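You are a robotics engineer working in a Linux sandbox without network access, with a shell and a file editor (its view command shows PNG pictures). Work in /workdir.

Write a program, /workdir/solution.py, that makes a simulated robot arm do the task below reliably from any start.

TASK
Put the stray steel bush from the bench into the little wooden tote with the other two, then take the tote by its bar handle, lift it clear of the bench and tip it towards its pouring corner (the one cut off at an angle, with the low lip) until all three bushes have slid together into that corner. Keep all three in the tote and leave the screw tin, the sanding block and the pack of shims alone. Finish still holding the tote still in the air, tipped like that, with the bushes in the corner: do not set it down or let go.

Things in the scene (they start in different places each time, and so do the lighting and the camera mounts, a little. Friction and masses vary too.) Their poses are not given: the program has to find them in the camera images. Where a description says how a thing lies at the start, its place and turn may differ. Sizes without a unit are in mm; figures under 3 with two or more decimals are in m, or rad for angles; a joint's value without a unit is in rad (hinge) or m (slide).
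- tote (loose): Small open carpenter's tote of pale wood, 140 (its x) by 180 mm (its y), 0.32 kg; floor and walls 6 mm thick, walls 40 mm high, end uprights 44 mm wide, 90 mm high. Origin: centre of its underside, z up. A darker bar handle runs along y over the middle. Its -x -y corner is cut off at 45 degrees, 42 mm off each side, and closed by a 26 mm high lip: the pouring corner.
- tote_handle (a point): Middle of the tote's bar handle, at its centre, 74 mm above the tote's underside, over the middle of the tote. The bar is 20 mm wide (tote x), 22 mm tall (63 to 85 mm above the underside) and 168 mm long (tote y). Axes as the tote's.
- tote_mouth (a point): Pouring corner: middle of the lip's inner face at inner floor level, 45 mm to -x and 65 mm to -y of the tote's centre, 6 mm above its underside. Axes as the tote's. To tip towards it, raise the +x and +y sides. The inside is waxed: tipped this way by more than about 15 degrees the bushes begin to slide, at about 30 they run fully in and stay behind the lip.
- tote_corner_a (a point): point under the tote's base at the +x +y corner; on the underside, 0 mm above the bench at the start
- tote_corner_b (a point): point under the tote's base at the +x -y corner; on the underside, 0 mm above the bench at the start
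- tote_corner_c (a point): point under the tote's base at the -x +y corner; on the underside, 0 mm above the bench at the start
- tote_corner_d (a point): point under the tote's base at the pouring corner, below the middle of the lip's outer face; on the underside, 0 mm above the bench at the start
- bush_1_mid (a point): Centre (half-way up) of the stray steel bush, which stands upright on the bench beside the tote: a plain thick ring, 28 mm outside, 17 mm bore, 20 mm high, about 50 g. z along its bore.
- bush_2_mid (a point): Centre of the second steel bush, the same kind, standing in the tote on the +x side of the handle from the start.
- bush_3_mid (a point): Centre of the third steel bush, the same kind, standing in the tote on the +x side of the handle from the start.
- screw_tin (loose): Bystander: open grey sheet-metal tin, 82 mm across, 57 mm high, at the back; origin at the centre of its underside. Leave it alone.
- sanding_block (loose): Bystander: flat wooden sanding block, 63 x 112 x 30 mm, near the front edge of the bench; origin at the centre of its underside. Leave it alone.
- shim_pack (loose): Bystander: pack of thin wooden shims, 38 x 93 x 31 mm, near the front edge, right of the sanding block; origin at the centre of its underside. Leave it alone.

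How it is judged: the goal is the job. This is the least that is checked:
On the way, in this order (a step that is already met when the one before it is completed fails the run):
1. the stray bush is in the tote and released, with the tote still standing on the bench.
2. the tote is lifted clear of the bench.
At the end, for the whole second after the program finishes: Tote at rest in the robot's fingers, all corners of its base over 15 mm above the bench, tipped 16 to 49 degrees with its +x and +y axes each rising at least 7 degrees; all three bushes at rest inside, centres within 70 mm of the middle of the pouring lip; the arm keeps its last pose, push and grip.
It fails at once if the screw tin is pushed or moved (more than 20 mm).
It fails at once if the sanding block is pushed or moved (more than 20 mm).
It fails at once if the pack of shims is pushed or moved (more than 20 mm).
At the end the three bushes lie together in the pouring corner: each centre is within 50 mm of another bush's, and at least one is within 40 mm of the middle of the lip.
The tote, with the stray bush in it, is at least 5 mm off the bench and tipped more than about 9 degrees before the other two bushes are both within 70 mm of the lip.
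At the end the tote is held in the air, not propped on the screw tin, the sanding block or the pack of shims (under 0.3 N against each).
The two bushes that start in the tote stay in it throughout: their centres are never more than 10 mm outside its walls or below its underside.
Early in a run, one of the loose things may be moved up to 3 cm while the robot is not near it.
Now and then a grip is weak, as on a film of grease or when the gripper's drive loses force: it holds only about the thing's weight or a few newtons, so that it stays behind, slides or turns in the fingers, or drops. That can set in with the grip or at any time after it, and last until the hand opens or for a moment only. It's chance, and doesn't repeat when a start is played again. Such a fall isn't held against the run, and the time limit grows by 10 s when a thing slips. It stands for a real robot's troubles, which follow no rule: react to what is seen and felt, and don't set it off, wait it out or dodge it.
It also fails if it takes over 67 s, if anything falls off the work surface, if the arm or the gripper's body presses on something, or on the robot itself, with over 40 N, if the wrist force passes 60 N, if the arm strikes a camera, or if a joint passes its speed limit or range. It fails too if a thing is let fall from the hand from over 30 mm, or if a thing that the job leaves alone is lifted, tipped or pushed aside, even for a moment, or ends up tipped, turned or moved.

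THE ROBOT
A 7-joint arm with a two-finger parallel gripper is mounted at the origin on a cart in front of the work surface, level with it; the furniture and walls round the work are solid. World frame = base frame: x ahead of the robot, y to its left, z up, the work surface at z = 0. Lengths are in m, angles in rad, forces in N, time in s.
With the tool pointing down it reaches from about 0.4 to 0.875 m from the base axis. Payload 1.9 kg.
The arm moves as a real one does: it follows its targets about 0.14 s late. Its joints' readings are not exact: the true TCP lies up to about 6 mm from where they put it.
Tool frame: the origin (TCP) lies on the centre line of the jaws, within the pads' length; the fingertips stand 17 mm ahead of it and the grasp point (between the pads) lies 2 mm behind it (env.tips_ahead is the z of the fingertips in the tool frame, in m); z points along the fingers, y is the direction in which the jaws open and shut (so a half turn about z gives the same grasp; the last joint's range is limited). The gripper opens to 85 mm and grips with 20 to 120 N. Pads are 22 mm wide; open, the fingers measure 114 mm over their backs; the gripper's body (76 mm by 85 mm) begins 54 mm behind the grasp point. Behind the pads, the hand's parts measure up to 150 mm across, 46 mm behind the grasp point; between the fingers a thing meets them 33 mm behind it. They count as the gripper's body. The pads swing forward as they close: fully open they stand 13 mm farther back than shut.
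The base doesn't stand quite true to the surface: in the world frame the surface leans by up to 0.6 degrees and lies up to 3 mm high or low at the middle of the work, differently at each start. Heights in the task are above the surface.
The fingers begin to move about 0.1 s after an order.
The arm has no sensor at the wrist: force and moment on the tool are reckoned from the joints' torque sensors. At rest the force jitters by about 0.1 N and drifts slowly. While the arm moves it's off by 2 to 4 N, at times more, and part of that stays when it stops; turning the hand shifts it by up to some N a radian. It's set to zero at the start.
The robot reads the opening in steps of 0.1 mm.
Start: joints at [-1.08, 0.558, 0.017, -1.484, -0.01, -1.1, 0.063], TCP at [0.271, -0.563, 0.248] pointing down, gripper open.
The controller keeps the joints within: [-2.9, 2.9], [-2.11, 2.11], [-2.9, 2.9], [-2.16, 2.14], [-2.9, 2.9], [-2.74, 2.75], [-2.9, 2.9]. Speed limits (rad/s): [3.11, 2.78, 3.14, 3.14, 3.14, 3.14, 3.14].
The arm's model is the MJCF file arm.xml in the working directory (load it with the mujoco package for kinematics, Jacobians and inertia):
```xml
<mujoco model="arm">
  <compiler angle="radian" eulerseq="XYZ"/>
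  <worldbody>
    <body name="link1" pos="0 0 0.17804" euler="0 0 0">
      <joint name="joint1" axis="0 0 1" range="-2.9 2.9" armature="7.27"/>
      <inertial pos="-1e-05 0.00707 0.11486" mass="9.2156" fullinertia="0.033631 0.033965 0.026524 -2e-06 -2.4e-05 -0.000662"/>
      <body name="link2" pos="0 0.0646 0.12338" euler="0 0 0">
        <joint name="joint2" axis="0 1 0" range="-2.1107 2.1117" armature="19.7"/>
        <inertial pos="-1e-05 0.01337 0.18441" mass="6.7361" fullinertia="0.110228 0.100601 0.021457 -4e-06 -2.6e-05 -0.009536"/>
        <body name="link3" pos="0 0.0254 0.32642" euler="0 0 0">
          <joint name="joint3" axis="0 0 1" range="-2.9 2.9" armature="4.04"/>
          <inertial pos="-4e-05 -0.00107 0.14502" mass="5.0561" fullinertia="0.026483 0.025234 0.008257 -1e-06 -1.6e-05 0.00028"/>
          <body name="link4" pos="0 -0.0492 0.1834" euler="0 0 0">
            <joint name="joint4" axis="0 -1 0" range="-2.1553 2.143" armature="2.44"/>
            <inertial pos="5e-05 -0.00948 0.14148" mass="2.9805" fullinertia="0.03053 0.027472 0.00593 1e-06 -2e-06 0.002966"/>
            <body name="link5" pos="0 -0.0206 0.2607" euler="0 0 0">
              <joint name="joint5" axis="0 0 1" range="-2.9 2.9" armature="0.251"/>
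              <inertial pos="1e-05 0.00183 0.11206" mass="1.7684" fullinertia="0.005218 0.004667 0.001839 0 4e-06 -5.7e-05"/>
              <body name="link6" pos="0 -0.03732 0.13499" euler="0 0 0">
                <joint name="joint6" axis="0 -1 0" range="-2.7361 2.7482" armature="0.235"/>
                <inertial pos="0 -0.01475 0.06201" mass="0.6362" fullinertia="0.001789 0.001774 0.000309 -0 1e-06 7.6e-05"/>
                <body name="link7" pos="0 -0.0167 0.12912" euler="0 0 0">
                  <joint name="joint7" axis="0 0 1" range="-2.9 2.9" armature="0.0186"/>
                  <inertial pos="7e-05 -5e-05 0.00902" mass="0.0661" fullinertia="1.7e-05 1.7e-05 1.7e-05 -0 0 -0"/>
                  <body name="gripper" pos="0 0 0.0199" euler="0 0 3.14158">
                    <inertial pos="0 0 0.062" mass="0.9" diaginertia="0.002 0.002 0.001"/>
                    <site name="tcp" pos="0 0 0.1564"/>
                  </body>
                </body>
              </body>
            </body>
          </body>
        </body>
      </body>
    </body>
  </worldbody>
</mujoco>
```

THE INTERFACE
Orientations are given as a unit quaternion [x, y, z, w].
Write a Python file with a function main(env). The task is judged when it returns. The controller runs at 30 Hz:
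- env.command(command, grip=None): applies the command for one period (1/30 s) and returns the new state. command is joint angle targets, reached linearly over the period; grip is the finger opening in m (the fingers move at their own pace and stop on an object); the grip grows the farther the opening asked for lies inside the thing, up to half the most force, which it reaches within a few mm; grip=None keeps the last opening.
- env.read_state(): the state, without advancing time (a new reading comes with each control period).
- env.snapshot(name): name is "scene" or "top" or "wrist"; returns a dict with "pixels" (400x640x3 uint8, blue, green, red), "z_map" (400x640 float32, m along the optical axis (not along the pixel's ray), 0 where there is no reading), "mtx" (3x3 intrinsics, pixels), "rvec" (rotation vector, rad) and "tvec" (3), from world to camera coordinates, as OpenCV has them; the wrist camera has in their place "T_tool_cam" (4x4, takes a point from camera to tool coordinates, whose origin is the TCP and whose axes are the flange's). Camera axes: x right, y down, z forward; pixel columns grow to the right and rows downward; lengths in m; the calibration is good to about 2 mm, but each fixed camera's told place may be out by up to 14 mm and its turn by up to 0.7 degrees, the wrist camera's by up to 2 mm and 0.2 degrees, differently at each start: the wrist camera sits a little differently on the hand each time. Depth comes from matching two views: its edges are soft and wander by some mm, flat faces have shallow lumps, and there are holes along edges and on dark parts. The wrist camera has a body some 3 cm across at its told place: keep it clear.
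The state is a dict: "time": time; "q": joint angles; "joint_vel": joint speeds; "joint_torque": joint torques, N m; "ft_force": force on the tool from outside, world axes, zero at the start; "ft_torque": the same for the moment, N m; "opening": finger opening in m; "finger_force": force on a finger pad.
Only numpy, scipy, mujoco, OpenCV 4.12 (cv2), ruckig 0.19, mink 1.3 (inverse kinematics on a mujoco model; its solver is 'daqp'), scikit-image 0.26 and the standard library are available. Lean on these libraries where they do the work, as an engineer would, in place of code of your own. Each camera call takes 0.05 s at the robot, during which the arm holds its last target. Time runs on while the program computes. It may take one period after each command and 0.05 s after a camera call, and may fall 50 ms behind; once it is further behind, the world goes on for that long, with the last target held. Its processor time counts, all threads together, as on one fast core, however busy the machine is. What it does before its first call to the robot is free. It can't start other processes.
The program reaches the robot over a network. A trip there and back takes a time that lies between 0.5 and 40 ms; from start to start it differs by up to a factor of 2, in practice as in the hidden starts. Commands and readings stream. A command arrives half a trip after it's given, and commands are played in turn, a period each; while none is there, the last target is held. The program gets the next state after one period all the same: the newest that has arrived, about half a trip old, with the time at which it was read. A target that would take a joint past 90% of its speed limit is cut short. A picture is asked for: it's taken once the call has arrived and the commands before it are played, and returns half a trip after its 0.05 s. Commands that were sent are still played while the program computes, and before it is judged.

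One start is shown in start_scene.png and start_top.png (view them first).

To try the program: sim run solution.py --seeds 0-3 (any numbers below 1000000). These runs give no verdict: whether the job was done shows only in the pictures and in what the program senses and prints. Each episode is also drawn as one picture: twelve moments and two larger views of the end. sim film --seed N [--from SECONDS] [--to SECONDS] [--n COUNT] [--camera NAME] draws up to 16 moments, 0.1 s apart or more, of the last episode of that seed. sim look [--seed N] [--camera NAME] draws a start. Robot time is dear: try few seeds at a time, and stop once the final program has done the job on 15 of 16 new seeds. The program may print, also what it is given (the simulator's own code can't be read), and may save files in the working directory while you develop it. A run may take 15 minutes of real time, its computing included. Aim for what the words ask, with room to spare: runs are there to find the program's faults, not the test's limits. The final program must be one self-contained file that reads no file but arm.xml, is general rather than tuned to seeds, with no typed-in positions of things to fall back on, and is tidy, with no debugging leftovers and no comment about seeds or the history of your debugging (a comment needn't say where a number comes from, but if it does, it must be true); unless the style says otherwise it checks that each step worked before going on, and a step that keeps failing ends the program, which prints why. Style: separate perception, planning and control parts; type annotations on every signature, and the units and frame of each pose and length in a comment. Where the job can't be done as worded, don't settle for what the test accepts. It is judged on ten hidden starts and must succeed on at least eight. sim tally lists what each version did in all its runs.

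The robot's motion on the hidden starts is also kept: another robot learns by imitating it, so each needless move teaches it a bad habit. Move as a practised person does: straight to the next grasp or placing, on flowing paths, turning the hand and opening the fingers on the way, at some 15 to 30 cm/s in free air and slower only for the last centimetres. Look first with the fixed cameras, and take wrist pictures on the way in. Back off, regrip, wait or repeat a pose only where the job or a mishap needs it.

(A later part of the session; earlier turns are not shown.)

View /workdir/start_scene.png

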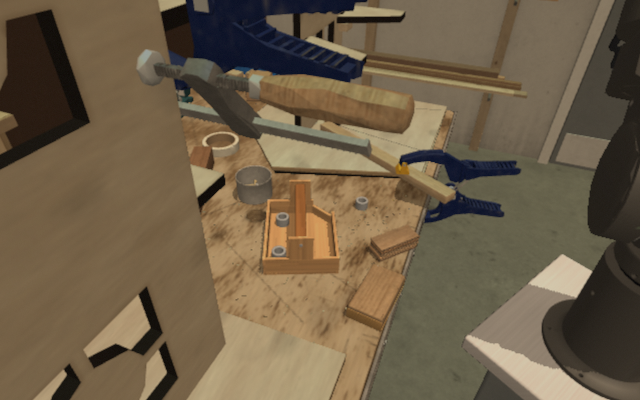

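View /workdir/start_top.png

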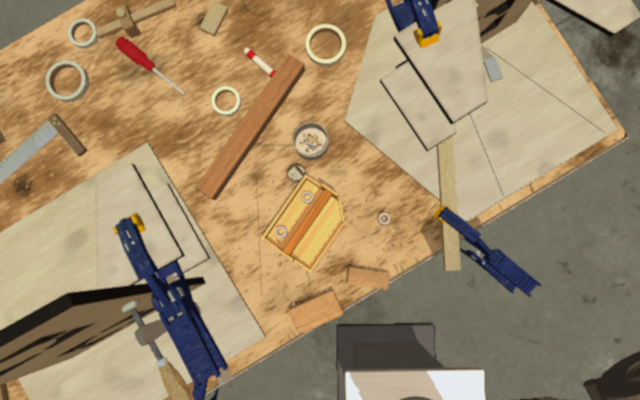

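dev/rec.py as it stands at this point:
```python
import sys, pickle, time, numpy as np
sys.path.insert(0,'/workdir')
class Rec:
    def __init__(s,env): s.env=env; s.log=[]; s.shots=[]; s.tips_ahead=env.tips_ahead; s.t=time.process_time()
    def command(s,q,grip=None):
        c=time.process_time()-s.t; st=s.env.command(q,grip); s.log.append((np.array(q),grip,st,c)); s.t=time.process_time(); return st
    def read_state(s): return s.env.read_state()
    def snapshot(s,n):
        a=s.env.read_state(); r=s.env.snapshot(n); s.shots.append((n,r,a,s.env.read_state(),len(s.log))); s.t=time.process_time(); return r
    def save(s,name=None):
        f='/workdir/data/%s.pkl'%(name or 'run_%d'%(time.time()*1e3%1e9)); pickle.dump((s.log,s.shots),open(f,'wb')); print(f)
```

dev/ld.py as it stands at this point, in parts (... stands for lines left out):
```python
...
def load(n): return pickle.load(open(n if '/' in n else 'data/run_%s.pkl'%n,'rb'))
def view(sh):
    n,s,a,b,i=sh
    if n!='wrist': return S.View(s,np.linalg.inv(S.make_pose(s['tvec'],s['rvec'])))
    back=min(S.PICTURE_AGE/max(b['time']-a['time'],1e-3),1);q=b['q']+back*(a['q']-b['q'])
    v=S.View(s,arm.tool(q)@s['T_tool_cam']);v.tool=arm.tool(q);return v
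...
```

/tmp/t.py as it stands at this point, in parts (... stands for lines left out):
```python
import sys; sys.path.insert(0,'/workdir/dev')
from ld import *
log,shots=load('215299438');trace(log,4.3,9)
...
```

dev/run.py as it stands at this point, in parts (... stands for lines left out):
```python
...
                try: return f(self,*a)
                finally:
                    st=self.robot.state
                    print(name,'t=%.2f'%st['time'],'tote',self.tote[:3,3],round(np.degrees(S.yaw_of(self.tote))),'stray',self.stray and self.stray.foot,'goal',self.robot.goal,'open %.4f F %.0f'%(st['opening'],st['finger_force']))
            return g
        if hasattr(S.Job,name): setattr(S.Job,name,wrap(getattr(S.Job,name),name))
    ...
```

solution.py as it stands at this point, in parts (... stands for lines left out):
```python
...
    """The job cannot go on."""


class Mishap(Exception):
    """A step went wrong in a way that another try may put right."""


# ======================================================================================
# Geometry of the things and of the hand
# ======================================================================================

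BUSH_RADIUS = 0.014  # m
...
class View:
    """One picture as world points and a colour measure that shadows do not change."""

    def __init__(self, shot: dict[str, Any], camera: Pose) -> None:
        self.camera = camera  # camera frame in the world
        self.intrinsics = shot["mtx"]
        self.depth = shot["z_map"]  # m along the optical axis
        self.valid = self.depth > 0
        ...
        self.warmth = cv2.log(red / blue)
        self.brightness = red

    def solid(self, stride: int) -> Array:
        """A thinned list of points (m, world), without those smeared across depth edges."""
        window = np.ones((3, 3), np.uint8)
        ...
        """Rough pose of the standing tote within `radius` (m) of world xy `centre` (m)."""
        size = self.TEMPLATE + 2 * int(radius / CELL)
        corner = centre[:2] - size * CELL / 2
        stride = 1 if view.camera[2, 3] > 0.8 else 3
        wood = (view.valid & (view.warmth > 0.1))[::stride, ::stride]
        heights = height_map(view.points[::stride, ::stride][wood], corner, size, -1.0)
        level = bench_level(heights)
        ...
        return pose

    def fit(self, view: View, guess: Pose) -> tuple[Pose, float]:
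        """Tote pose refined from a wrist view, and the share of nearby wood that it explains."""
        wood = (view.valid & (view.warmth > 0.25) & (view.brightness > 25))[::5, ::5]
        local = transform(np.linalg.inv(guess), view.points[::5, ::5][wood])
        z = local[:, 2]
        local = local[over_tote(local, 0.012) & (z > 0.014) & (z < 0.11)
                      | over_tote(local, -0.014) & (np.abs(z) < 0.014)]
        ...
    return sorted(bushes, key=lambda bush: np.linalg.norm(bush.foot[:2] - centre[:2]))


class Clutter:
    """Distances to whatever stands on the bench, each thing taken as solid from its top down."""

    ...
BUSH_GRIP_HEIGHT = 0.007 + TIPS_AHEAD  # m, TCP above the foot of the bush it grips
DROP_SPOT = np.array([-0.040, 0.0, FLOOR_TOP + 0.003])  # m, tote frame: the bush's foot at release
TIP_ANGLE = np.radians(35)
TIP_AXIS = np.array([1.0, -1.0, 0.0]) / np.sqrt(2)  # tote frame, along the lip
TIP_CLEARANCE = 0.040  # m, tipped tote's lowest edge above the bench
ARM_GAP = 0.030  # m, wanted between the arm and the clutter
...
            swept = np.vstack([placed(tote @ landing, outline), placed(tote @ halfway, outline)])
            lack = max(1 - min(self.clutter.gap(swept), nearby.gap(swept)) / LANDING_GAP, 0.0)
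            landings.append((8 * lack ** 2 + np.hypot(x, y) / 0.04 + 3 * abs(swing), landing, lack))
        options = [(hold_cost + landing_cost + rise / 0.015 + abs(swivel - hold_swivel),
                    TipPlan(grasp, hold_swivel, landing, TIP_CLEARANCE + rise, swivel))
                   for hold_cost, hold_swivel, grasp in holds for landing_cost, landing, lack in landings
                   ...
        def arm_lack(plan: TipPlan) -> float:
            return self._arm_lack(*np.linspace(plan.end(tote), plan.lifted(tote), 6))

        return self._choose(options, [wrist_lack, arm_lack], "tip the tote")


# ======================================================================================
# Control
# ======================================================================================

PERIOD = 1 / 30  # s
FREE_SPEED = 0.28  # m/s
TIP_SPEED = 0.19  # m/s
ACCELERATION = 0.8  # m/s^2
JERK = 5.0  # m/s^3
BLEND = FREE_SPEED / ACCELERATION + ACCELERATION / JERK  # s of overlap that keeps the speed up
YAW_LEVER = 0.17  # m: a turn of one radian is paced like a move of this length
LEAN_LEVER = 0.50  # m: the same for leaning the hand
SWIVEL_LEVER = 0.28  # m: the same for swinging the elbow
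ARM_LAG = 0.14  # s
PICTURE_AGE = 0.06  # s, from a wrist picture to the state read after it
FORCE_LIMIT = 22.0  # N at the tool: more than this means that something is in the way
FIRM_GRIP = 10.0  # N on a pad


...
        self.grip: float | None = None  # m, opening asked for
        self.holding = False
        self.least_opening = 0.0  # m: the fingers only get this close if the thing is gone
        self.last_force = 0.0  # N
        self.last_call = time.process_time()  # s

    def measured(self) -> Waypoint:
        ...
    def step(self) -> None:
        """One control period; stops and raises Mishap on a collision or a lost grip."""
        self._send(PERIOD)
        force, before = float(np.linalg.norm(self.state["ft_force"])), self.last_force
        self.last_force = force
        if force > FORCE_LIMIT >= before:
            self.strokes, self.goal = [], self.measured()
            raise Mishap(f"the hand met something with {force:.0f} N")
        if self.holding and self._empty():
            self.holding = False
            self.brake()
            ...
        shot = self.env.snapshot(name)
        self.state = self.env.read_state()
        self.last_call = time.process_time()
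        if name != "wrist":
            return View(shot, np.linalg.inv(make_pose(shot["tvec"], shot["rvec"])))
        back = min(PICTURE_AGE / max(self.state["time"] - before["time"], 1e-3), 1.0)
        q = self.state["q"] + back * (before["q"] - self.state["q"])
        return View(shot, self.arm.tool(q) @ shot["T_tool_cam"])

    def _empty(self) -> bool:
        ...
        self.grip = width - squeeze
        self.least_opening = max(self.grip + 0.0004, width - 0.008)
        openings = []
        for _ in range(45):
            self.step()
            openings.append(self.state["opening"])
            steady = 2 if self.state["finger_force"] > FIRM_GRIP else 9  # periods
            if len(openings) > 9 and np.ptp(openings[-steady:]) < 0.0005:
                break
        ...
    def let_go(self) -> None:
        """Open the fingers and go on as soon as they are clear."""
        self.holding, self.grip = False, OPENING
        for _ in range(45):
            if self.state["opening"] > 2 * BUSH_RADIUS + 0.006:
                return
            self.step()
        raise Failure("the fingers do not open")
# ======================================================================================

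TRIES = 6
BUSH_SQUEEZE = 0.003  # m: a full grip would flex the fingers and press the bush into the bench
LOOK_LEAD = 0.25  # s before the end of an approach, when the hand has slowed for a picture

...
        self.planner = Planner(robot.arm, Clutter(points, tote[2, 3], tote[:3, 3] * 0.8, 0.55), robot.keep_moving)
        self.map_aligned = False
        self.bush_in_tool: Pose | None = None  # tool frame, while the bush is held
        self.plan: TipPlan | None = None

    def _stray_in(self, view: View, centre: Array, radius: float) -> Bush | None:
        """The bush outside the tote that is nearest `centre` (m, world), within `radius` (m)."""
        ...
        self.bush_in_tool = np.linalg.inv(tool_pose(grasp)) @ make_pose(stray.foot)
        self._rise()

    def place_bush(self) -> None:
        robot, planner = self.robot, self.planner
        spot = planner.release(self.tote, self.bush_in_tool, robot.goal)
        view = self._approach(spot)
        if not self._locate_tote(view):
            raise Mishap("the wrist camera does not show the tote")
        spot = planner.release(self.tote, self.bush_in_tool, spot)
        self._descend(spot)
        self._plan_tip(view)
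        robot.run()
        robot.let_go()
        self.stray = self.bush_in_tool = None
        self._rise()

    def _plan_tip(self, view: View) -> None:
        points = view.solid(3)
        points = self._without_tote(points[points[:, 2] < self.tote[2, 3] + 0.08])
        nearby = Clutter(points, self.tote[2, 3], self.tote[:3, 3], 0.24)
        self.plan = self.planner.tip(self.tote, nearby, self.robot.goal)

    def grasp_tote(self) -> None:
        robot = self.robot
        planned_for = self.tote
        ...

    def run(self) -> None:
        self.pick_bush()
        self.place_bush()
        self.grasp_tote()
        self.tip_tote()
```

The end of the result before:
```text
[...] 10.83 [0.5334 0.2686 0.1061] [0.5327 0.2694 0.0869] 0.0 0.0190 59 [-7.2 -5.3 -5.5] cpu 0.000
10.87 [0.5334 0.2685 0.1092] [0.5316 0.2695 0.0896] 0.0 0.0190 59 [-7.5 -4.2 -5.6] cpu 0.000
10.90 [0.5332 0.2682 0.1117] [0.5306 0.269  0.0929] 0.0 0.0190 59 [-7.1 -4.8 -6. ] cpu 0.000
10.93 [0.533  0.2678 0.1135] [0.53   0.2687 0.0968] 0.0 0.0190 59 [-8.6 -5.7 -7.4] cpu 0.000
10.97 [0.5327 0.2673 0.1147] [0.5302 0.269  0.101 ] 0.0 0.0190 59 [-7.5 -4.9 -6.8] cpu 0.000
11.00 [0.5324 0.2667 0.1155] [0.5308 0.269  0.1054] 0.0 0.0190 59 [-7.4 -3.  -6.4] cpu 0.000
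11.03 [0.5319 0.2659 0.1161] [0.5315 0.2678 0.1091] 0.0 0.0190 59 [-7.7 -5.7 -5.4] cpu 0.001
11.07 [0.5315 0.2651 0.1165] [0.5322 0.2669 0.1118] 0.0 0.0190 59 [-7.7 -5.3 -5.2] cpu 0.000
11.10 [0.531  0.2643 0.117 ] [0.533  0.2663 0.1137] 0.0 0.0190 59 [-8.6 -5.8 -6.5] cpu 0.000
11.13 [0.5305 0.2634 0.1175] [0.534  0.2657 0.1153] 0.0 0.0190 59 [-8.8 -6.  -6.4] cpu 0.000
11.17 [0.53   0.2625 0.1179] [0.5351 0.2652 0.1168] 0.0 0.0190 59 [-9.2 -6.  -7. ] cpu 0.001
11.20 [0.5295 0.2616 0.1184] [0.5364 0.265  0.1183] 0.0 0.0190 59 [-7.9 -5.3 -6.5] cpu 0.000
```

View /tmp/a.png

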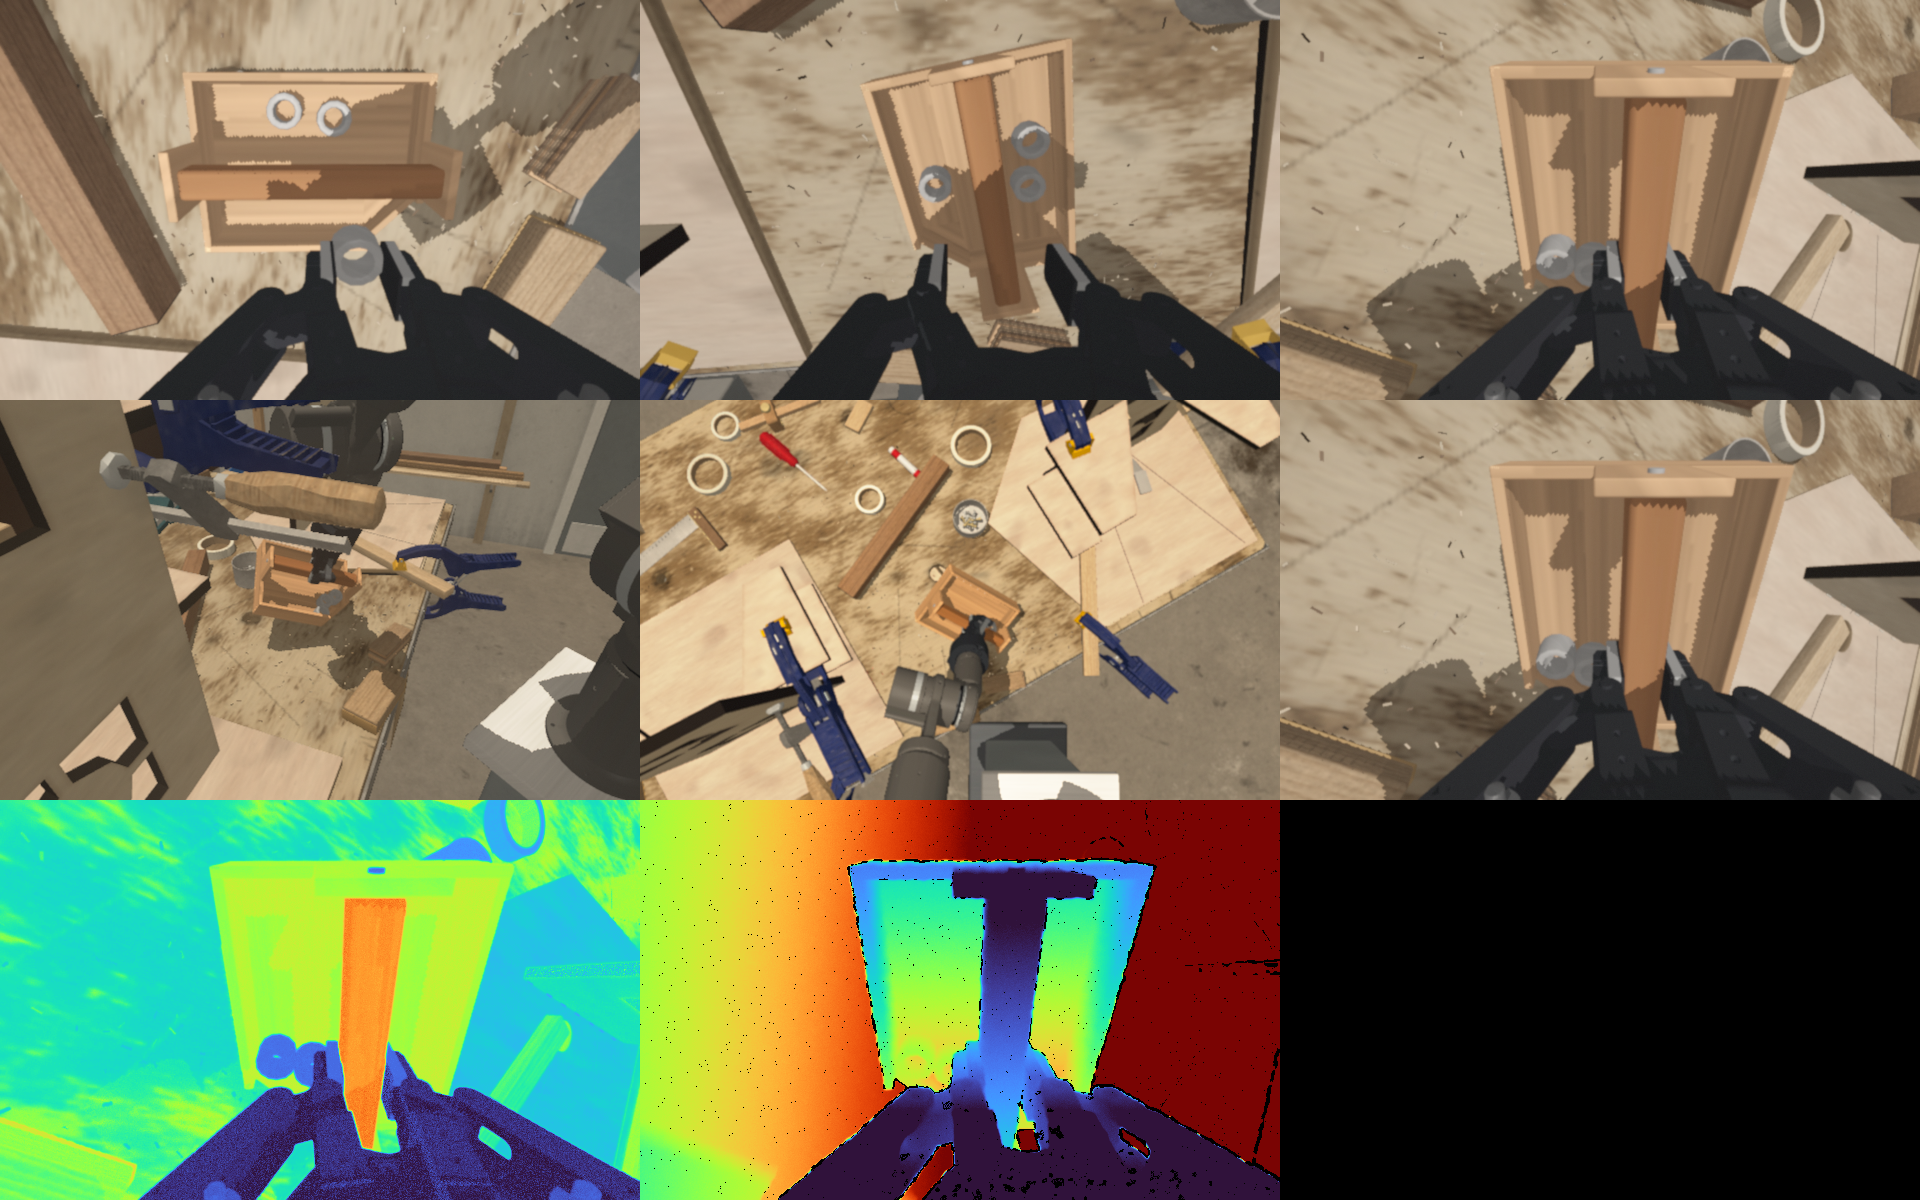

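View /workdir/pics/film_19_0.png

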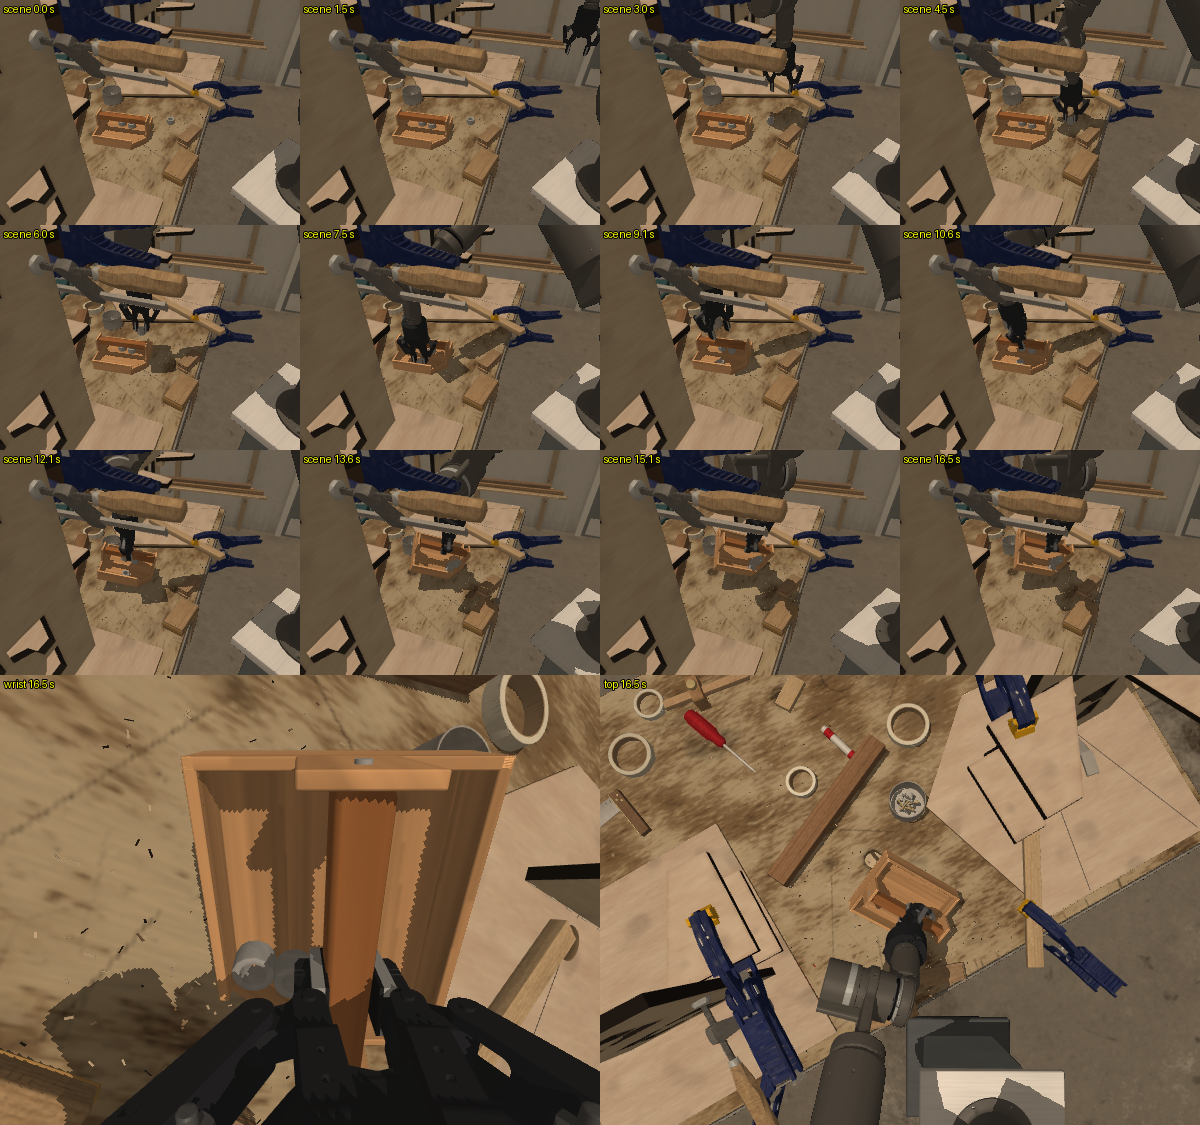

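```bash
cd /workdir; python - <<'E'
s=open('solution.py').read()
def rep(a,b):
    global s
    assert s.count(a)==1,(s.count(a),a); s=s.replace(a,b)
# ---- perception
rep('''        """Tote pose refined from a wrist view, and the share of nearby wood that it explains."""
        wood = (view.valid & (view.warmth > 0.25) & (view.brightness > 25))[::5, ::5]
        local = transform(np.linalg.inv(guess), view.points[::5, ::5][wood])
''','''        """Tote pose refined from a guess, and the share of the nearby wood that it explains."""
        thin = np.s_[::view.stride(guess[:3, 3]), ::view.stride(guess[:3, 3])]
        wood = view.valid[thin] & (view.warmth[thin] > 0.25) & (view.brightness[thin] > 25)
        local = transform(np.linalg.inv(guess), view.points[thin][wood])
''')
rep('''        stride = 1 if view.camera[2, 3] > 0.8 else 3
''','''        stride = view.stride(centre)
''')
rep('''    def solid(self''','''    def stride(self, point: Array) -> int:
        """How many pixels span most of a height map's cell at a world point (m)."""
        return max(int(0.8 * CELL * self.intrinsics[0, 0] / np.linalg.norm(point - self.camera[:3, 3])), 1)

    def solid(self''')
rep('''class Clutter:''','''def slide_in_fingers(view: View, bush: Pose, height: float) -> float:
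    """How far (m) a held bush of the given height (m) hangs below the pose expected of its foot."""
    local = transform(np.linalg.inv(bush), view.points[::2, ::2][view.valid[::2, ::2]])
    x, y, z = local.T
    top = z[(np.abs(x) < BUSH_RADIUS) & (np.abs(y) < 0.007) & (z > -0.010) & (z < height + 0.010)]
    return height - float(np.percentile(top, 80)) if len(top) > 50 else 0.0


class TrayCensus:
    """Where the bushes are in the tote, gathered from one or more views."""

    SPOTS = np.array([spot for spot in itertools.product(np.arange(-0.052, 0.053, 0.002),
                                                         np.arange(-0.072, 0.073, 0.002), [0.016])
                      if over_tote(np.array(spot), -0.0175)])  # m, tote frame: possible centres
    RING = np.array([[0.0113 * np.cos(angle), 0.0113 * np.sin(angle), BUSH_HEIGHT / 2]
                     for angle in np.radians(np.arange(0, 360, 22.5))])  # m, round a bush's top face

    def __init__(self) -> None:
        self.centres = np.zeros((0, 3))  # m, tote frame
        self.maybe_taken = np.ones(len(self.SPOTS), bool)  # spots not yet seen to be empty

    def add(self, view: View, tote: Pose) -> None:
        """Take in a view that shows the tote at the given pose."""
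        samples = transform(tote, self.SPOTS[:, None] + self.RING)
        column, row = np.moveaxis(np.rint(view.project(samples)).astype(int), -1, 0)
        inside = (row >= 0) & (row < view.depth.shape[0]) & (column >= 0) & (column < view.depth.shape[1])
        row, column = row * inside, column * inside
        height = transform(np.linalg.inv(tote), view.points[row, column])[..., 2]
        warmth = view.warmth[row, column]
        open_to_view = inside & view.valid[row, column] & (height < 0.036) & (height > -0.005)
        if not open_to_view.any():
            return
        cold = warmth < np.percentile(warmth[open_to_view], 60) - 0.22
        steel = open_to_view & cold
        wood = (open_to_view & ~cold & (height < 0.022)).sum(axis=1)
        self.maybe_taken &= wood < 5
        # Steel counts most where it is as high as a top face.
        score = (steel * np.clip((height - FLOOR_TOP) / 0.018, 0, 1)).sum(axis=1) - 1.5 * wood
        for spot in self.SPOTS[np.argsort(-score)[:np.sum(score > 5.5)]]:
            if len(self.centres) < 3 and (np.linalg.norm(self.centres - spot, axis=1) > 0.024).all():
                self.centres = np.vstack([self.centres, spot])

    def complete(self) -> bool:
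        return len(self.centres) == 3

    def gathered(self) -> bool:
        """Whether the bushes lie together at the lip, as far as they can be anywhere else."""
        from_mouth = np.linalg.norm(self.centres - MOUTH, axis=1)
        if len(from_mouth) == 0 or from_mouth.max() > 0.064 or from_mouth.min() > 0.036:
            return False
        if self.complete():
            apart = np.linalg.norm(self.centres[:, None] - self.centres, axis=2) + np.eye(3)
            return bool(apart.min(axis=1).max() < 0.046)
        return bool((np.linalg.norm(self.SPOTS[self.maybe_taken] - MOUTH, axis=1) < 0.068).all())


class Clutter:''')
# ---- planning
rep('landing_cost + rise / 0.015 + abs(swivel - hold_swivel)','landing_cost + rise / 0.015 + 1.5 * abs(swivel - hold_swivel)')
rep('''        return self._choose(options, [wrist_lack, arm_lack], "tip the tote")
''','''        return self._choose(options, [wrist_lack, arm_lack], "tip the tote")

    def retilt(self, start: Waypoint, rotation: Array) -> Waypoint:
        """The hand turned from `start` by a rotation vector (rad, world), raised a little."""
        options = []
        for x, y, z, swivel in itertools.product(*[(0.0, -0.03, 0.03)] * 2, (0.015, 0.04), (0.0, -0.4, 0.4)):
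            tool = make_pose(start[:3] + [x, y, z], rotation) @ make_pose(-start[:3]) @ tool_pose(start)
            options.append((40 * np.linalg.norm([x, y, z]) + abs(swivel), as_waypoint(tool, start[6] + swivel)))
        return self._choose(options, [self._wrist_lack, self._arm_lack], "tip the tote further")

    def set_down(self, hold: Waypoint, tote_in_tool: Pose, home: Pose) -> Waypoint:
        """The hand with a slipped tote just above the bench at `home`, as near level as can be."""
        level = as_waypoint(home @ np.linalg.inv(tote_in_tool), hold[6])
        options = []
        for share in (1.0, 0.7, 0.4, 0.0):
            waypoint = hold + share * (level - hold)
            lowest = transform(tool_pose(waypoint) @ tote_in_tool, BASE_OUTLINE)[:, 2].min()
            options.append((4 * (1 - share), at_height(waypoint, waypoint[2] + home[2, 3] + 0.002 - lowest)))
        return self._choose(options, [self._wrist_lack, self._arm_lack], "set the tote down")
''')
# ---- control
rep('''FORCE_LIMIT = 22.0  # N at the tool: more than this means that something is in the way
''','''BUMP_FORCE = 16.0  # N, a quick rise in the force on the tool that means something is in the way
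SQUEEZE_FORCE = 40.0  # N, the same while the closing pads press a thing against the bench
''')
rep('''class Mishap(Exception):
    """A step went wrong in a way that another try may put right."""
''','''class Mishap(Exception):
    """A step went wrong in a way that another try may put right."""


class Bump(Mishap):
    """The hand, or what it holds, ran into something."""
''')
rep('''        self.last_force = 0.0  # N
''','''        self.usual_force = np.zeros(3)  # N, world: slow average of the force on the tool
        self.squeezing_until = 0.0  # s
''')
rep('''        force, before = float(np.linalg.norm(self.state["ft_force"])), self.last_force
        self.last_force = force
        if force > FORCE_LIMIT >= before:
            self.strokes, self.goal = [], self.measured()
            raise Mishap(f"the hand met something with {force:.0f} N")
''','''        surplus = self.state["ft_force"] - self.usual_force
        squeezing = self.state["time"] < self.squeezing_until
        if np.linalg.norm(surplus) > (SQUEEZE_FORCE if squeezing else BUMP_FORCE):
            self.strokes, self.goal = [], self.measured()
            self.squeezing_until = self.state["time"] + 0.8
            self.usual_force = self.usual_force + surplus / 2
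            raise Bump(f"the hand met something with {np.linalg.norm(surplus):.0f} N")
        if not squeezing:
            self.usual_force = self.usual_force + surplus * PERIOD / 0.5
''')
rep('''        for _ in range(45):
            self.step()
            openings''','''        for _ in range(45):
            self.squeezing_until = self.state["time"] + 0.6
            self.step()
            openings''')
rep('BUSH_SQUEEZE = 0.003','BUSH_SQUEEZE = 0.0025')
rep('TRIES = 6\n','TRIES = 6\nTIME_LIMIT = 67.0  # s\n')
# ---- job
a=s.index('    def place_bush');b=s.index('    def _plan_tip')
s=s[:a]+'''    def place_bush(self) -> None:
        robot, planner = self.robot, self.planner
        spot = planner.release(self.tote, self.bush_in_tool, robot.goal)
        view = self._approach(spot)
        if not self._locate_tote(view):
            raise Mishap("the wrist camera does not show the tote")
        height = BUSH_HEIGHT if self.stray.axis is None else 2 * BUSH_RADIUS
        slide = slide_in_fingers(view, view.tool @ self.bush_in_tool, height)
        spot = planner.release(self.tote, self.bush_in_tool @ make_pose([0, 0, -max(slide, -0.002)]), spot)
        try:
            self._descend(spot)
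            self._plan_tip(view)
            robot.run()
        except Bump:
            if robot.goal[2] > spot[2] + 0.015:
                raise
        robot.let_go()
        self.stray = self.bush_in_tool = None
        self._rise()

'''+s[b:]
a=s.index('    def grasp_tote')
s=s[:a]+'''    def _census(self, view: View, tote: Pose, enough: Callable[[TrayCensus], bool]) -> TrayCensus:
        """Find the bushes in the tote in a wrist view and, until that is enough, in the fixed ones."""
        census = TrayCensus()
        census.add(view, tote)
        for name in ("scene", "top"):
            if enough(census):
                break
            fixed, pose = self.robot.look(name), tote
            for _ in range(3):  # the fixed cameras' own error is taken out by fitting the tote afresh
                pose, explained = self.finder.fit(fixed, pose)
            if explained > 0.6:
                census.add(fixed, pose)
        return census

    def grasp_tote(self) -> None:
        robot = self.robot
        if self.plan is None:
            over_bar = np.array([*self.tote[:3, 3], 0.0, 0.0, *robot.goal[5:]])
            self._plan_tip(self._approach(over_bar))
        planned_for = self.tote
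        view = self._approach(self.plan.hold(self.tote))
        if not self._locate_tote(view):
            raise Mishap("the wrist camera does not show the tote")
        if not self.all_in and not self._census(view, self.tote, TrayCensus.complete).complete():
            raise Mishap("there are not three bushes in the tote")
        self.all_in = True
        if np.abs(self.tote - planned_for)[:3, 3].max() > 0.01:
            self._plan_tip(view)
        self._descend(self.plan.hold(self.tote))
        robot.run(0.07)
        robot.close_on(BAR_WIDTH, BAR_WIDTH, "bar")
        self.tote_in_tool = np.linalg.inv(self.plan.grasp)

    def tip_tote(self) -> None:
        robot = self.robot
        robot.go(self.plan.lifted(self.tote))
        robot.run(0.35)
        robot.go(self.plan.end(self.tote), TIP_SPEED)
        robot.run()

    def _follow_held_tote(self) -> tuple[View, float]:
        """Measure the tote in the fingers; returns the view and how far its base has moved (m)."""
        view = self.robot.look("wrist")
        before = self.tote_in_tool
        best, best_share = None, 0.6
        for swing in np.radians([0, -12, 12, -25, 25, -40, 40]):  # about the jaws' axis
            guess = view.tool @ make_pose(np.zeros(3), (0.0, swing, 0.0)) @ before
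            pose, explained = self.finder.fit(view, self.finder.fit(view, guess)[0])
            if explained > best_share:
                best, best_share = pose, explained
            if best_share > 0.85:
                break
        if best is None:
            raise Mishap("the wrist camera does not show the tote in the fingers")
        self.tote_in_tool = np.linalg.inv(view.tool) @ best
        moved = transform(self.tote_in_tool, BASE_OUTLINE) - transform(before, BASE_OUTLINE)
        return view, float(np.linalg.norm(moved, axis=1).max())

    def confirm_pour(self) -> None:
        """Check that the tote is held still and tipped with the bushes at its lip; coax them if not."""
        robot = self.robot
        for heading in np.radians([33, 57, 45, np.nan]):  # of the next try's slope, from tote -x to -y
            robot.wait(ARM_LAG + 0.1)
            _, slipped = self._follow_held_tote()
            robot.wait(0.3)
            view, creep = self._follow_held_tote()
            if slipped > 0.015 or creep > 0.002 or robot.state["finger_force"] < FIRM_GRIP:
                raise Mishap("the tote is slipping in the fingers")
            tote = view.tool @ self.tote_in_tool
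            tilt = np.arccos(tote[2, 2])
            clearance = transform(tote, BASE_OUTLINE)[:, 2].min() - self.tote[2, 3]
            if not np.radians(22) < tilt < np.radians(46) or tote[2, :2].min() < 0.2 or clearance < 0.022:
                raise Mishap("the tote does not hang as planned")
            census = self._census(view, tote, lambda seen: seen.complete() or seen.gathered())
            if census.gathered():
                print(f"Done: tote tipped {np.degrees(tilt):.0f} degrees, {clearance * 1000:.0f} mm clear; "
                      f"bushes seen at {np.rint(np.linalg.norm(census.centres - MOUTH, axis=1) * 1000)} mm "
                      "from the lip.")
                return
            if not np.isnan(heading):
                up = np.r_[np.sin(STEEP_ANGLE) * np.array([np.cos(heading), np.sin(heading)]), np.cos(STEEP_ANGLE)]
                robot.go(self.planner.retilt(robot.goal, np.cross(tote[:3, :3] @ up, [0, 0, 1])), TIP_SPEED)
                robot.run()
        raise Failure("the bushes are not seen to gather in the corner")

    def _set_tote_down(self) -> None:
        robot = self.robot
        rest = self.planner.set_down(self.plan.hold(self.tote), self.tote_in_tool, self.tote)
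        try:
            robot.go(at_height(rest, min(rest[2] + 0.03, robot.goal[2])), TIP_SPEED)
            robot.run(0.2)
            robot.go(rest, 0.05)
            robot.run()
        except Mishap as mishap:
            print(f"Setting the tote down: {mishap}.")

    def recover(self) -> None:
        """After a mishap: free the hand, lift it clear and find out where things now are."""
        robot = self.robot
        if robot.holding and self.bush_in_tool is not None:
            self._rise()
            robot.run()
            self._locate_tote(robot.look("wrist"))
            return
        had_tote = self.tote_in_tool is not None
        if robot.holding:
            self._set_tote_down()
        robot.let_go()
        self.bush_in_tool = self.tote_in_tool = None
        if had_tote:
            if robot.goal[2] < self.tote[2, 3] + 0.11:
                self._rise()
            robot.go(self._hover(self.plan.hold(self.tote)))
        else:
            self._rise()
        robot.run()
        robot.wait(ARM_LAG)
        view = robot.look("wrist")
        before = self.tote
        self._locate_tote(view)
        if np.abs(self.tote - before)[:3].max() > 0.01:
            self.plan = None
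        self.stray = self._stray_in(view, robot.goal[:3], 0.35)
        for name in ("top", "scene"):
            if self.stray is None:
                view = robot.look(name)
                self.stray = self._stray_in(view, self.tote[:3, 3], 0.40)
        if self.stray is not None:
            self.all_in = False
            self.nearby = self._round_bush(view.solid(view.stride(self.stray.foot)))

    def run(self) -> None:
        """Do the job, taking it up again after each mishap."""
        for attempt in range(TRIES):
            try:
                if attempt:
                    self.recover()
                if self.stray is not None:
                    if self.bush_in_tool is None:
                        self.pick_bush()
                    self.place_bush()
                self.grasp_tote()
                self.tip_tote()
                self.confirm_pour()
                return
            except Mishap as mishap:
                print(f"At {self.robot.state['time']:.1f} s: {mishap}.")
                if self.robot.state["time"] > TIME_LIMIT:
                    break
        raise Failure("the job kept going wrong")


def main(env: Any) -> None:
    arm, finder = Arm(), ToteFinder()
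    try:
        Job(Robot(env, arm), finder).run()
    except Failure as failure:
        print(f"Stopped: {failure}.")
'''
rep('''        self.plan: TipPlan | None = None
''','''        self.tote_in_tool: Pose | None = None  # tool frame, while the tote is held
        self.all_in = False  # all three bushes have been counted in the tote
        self.plan: TipPlan | None = None
''')
rep('TIP_AXIS = ','STEEP_ANGLE = np.radians(41)  # for bushes that stick on the way\nTIP_AXIS = ')
rep('''camera: Pose) -> None:
        self.camera = camera  # camera frame in the world
''','''tool: Pose) -> None:
        self.tool = tool  # where the hand was
        if "T_tool_cam" in shot:
            camera = tool @ shot["T_tool_cam"]
        else:
            camera = np.linalg.inv(make_pose(shot["tvec"], shot["rvec"]))
        self.camera = camera
''')
rep('''        if name != "wrist":
            return View(shot, np.linalg.inv(make_pose(shot["tvec"], shot["rvec"])))
''','')
rep('self.arm.tool(q) @ shot["T_tool_cam"])','self.arm.tool(q))')
open('solution.py','w').write(s)
s=open('dev/ld.py').read()
a=s.index("    if n!='wrist'");b=s.index('def trace')
s=s[:a]+'''    if n!='wrist': return S.View(s,np.eye(4))
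    back=min(S.PICTURE_AGE/max(b['time']-a['time'],1e-3),1);q=b['q']+back*(a['q']-b['q'])
    return S.View(s,arm.tool(q))
'''+s[b:]
open('dev/ld.py','w').write(s)
E
cat > dev/run.py <<'E'
import sys; sys.path.insert(0,'/workdir/dev')
from rec import *; import solution as S
np.set_printoptions(precision=3,suppress=True,linewidth=200)
def spy(obj,name,show):
    f=getattr(obj,name)
    def g(*a,**k):
        r=f(*a,**k); show(a,r); return r
    setattr(obj,name,g)
def instrument():
    for name in ('pick_bush','place_bush','grasp_tote','tip_tote','recover'):
        def show(a,r,name=name):
            self=a[0];st=self.robot.state
            print(name,'t=%.2f'%st['time'],'tote',self.tote[:3,3],round(np.degrees(S.yaw_of(self.tote))),'stray',self.stray and (self.stray.foot,self.stray.axis),'goal',self.robot.goal,'open %.4f F %.0f'%(st['opening'],st['finger_force']))
        spy(S.Job,name,show)
    spy(S,'slide_in_fingers',lambda a,r:print('  slide %.4f'%r))
    spy(S.TrayCensus,'add',lambda a,r:print('  census',(a[0].centres[:,:2]*1000).round().tolist(),'hidden far',int((np.linalg.norm(a[0].SPOTS[a[0].maybe_taken]-S.MOUTH,axis=1)>.068).sum())))
    spy(S.Job,'_follow_held_tote',lambda a,r:print('  moved %.4f'%r[1]))
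def main(env):
    e=Rec(env); instrument()
    try: S.main(e)
    finally: e.save()
E
cat > /tmp/t.py <<'E'
import sys; sys.path.insert(0,'/workdir/dev')
from ld import *
log,shots=load('215315230')
v=view(shots[2]);print('slide',S.slide_in_fingers(v,v.tool@S.make_pose([0,0,.024],(np.pi,0,0)),.02))
v=view(shots[3]);T=F.fit(v,F.search(v,np.array([.53,.27,0]),.06))[0];c=S.TrayCensus();t=time.process_time();c.add(v,T);print(c.centres,time.process_time()-t)
G=S.tool_pose(np.array([0,0,.074,-np.radians(10),0,np.pi/2,0]))
v=view(shots[4]);T,e=F.fit(v,v.tool@np.linalg.inv(G));print(np.linalg.inv(T)@v.tool-G,e)
for k in (4,5,6,7):
    v=view(shots[k]);P=T
    for i in range(3): P,e=F.fit(v,P);print('  ',P[:3,3]-T[:3,3],round(e,2))
    c=S.TrayCensus();c.add(v,P);print(shots[k][0],c.centres,c.gathered(),c.maybe_taken.sum())
E
python /tmp/t.py
```

```text
slide 0.00230636099877787
[[ 0.042  0.024  0.016]
 [ 0.036 -0.016  0.016]
 [-0.04   0.002  0.016]] 0.015650382000000018
[[ 0.0015 -0.      0.0051 -0.0007]
 [-0.0001 -0.0005 -0.0007  0.0012]
 [-0.0007  0.0053  0.0001  0.0003]
 [ 0.      0.      0.      0.    ]] 0.9581939799331104
   [-0.  0. -0.] 0.94
   [-0.  0. -0.] 0.94
   [-0.  0. -0.] 0.94
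wrist [[-0.052 -0.038  0.016]
 [-0.026 -0.044  0.016]] False 1551
   [-0.0099 -0.0046  0.0006] 0.75
   [-0.0097 -0.0041  0.0004] 0.73
   [-0.0097 -0.0046  0.0006] 0.73
scene [[-0.012 -0.068  0.016]
 [-0.03  -0.046  0.016]
 [-0.052 -0.036  0.016]] True 1570
   [0.004  0.0019 0.0006] 0.51
   [0.0055 0.0013 0.0009] 0.54
   [0.0061 0.0013 0.0008] 0.55
top [] False 1440
   [ 0.0002  0.0002 -0.0002] 0.94
   [ 0.0002  0.0001 -0.0003] 0.95
   [ 0.0002  0.0001 -0.0003] 0.95
wrist [[-0.05  -0.038  0.016]
 [-0.024 -0.042  0.016]] False 1538
```

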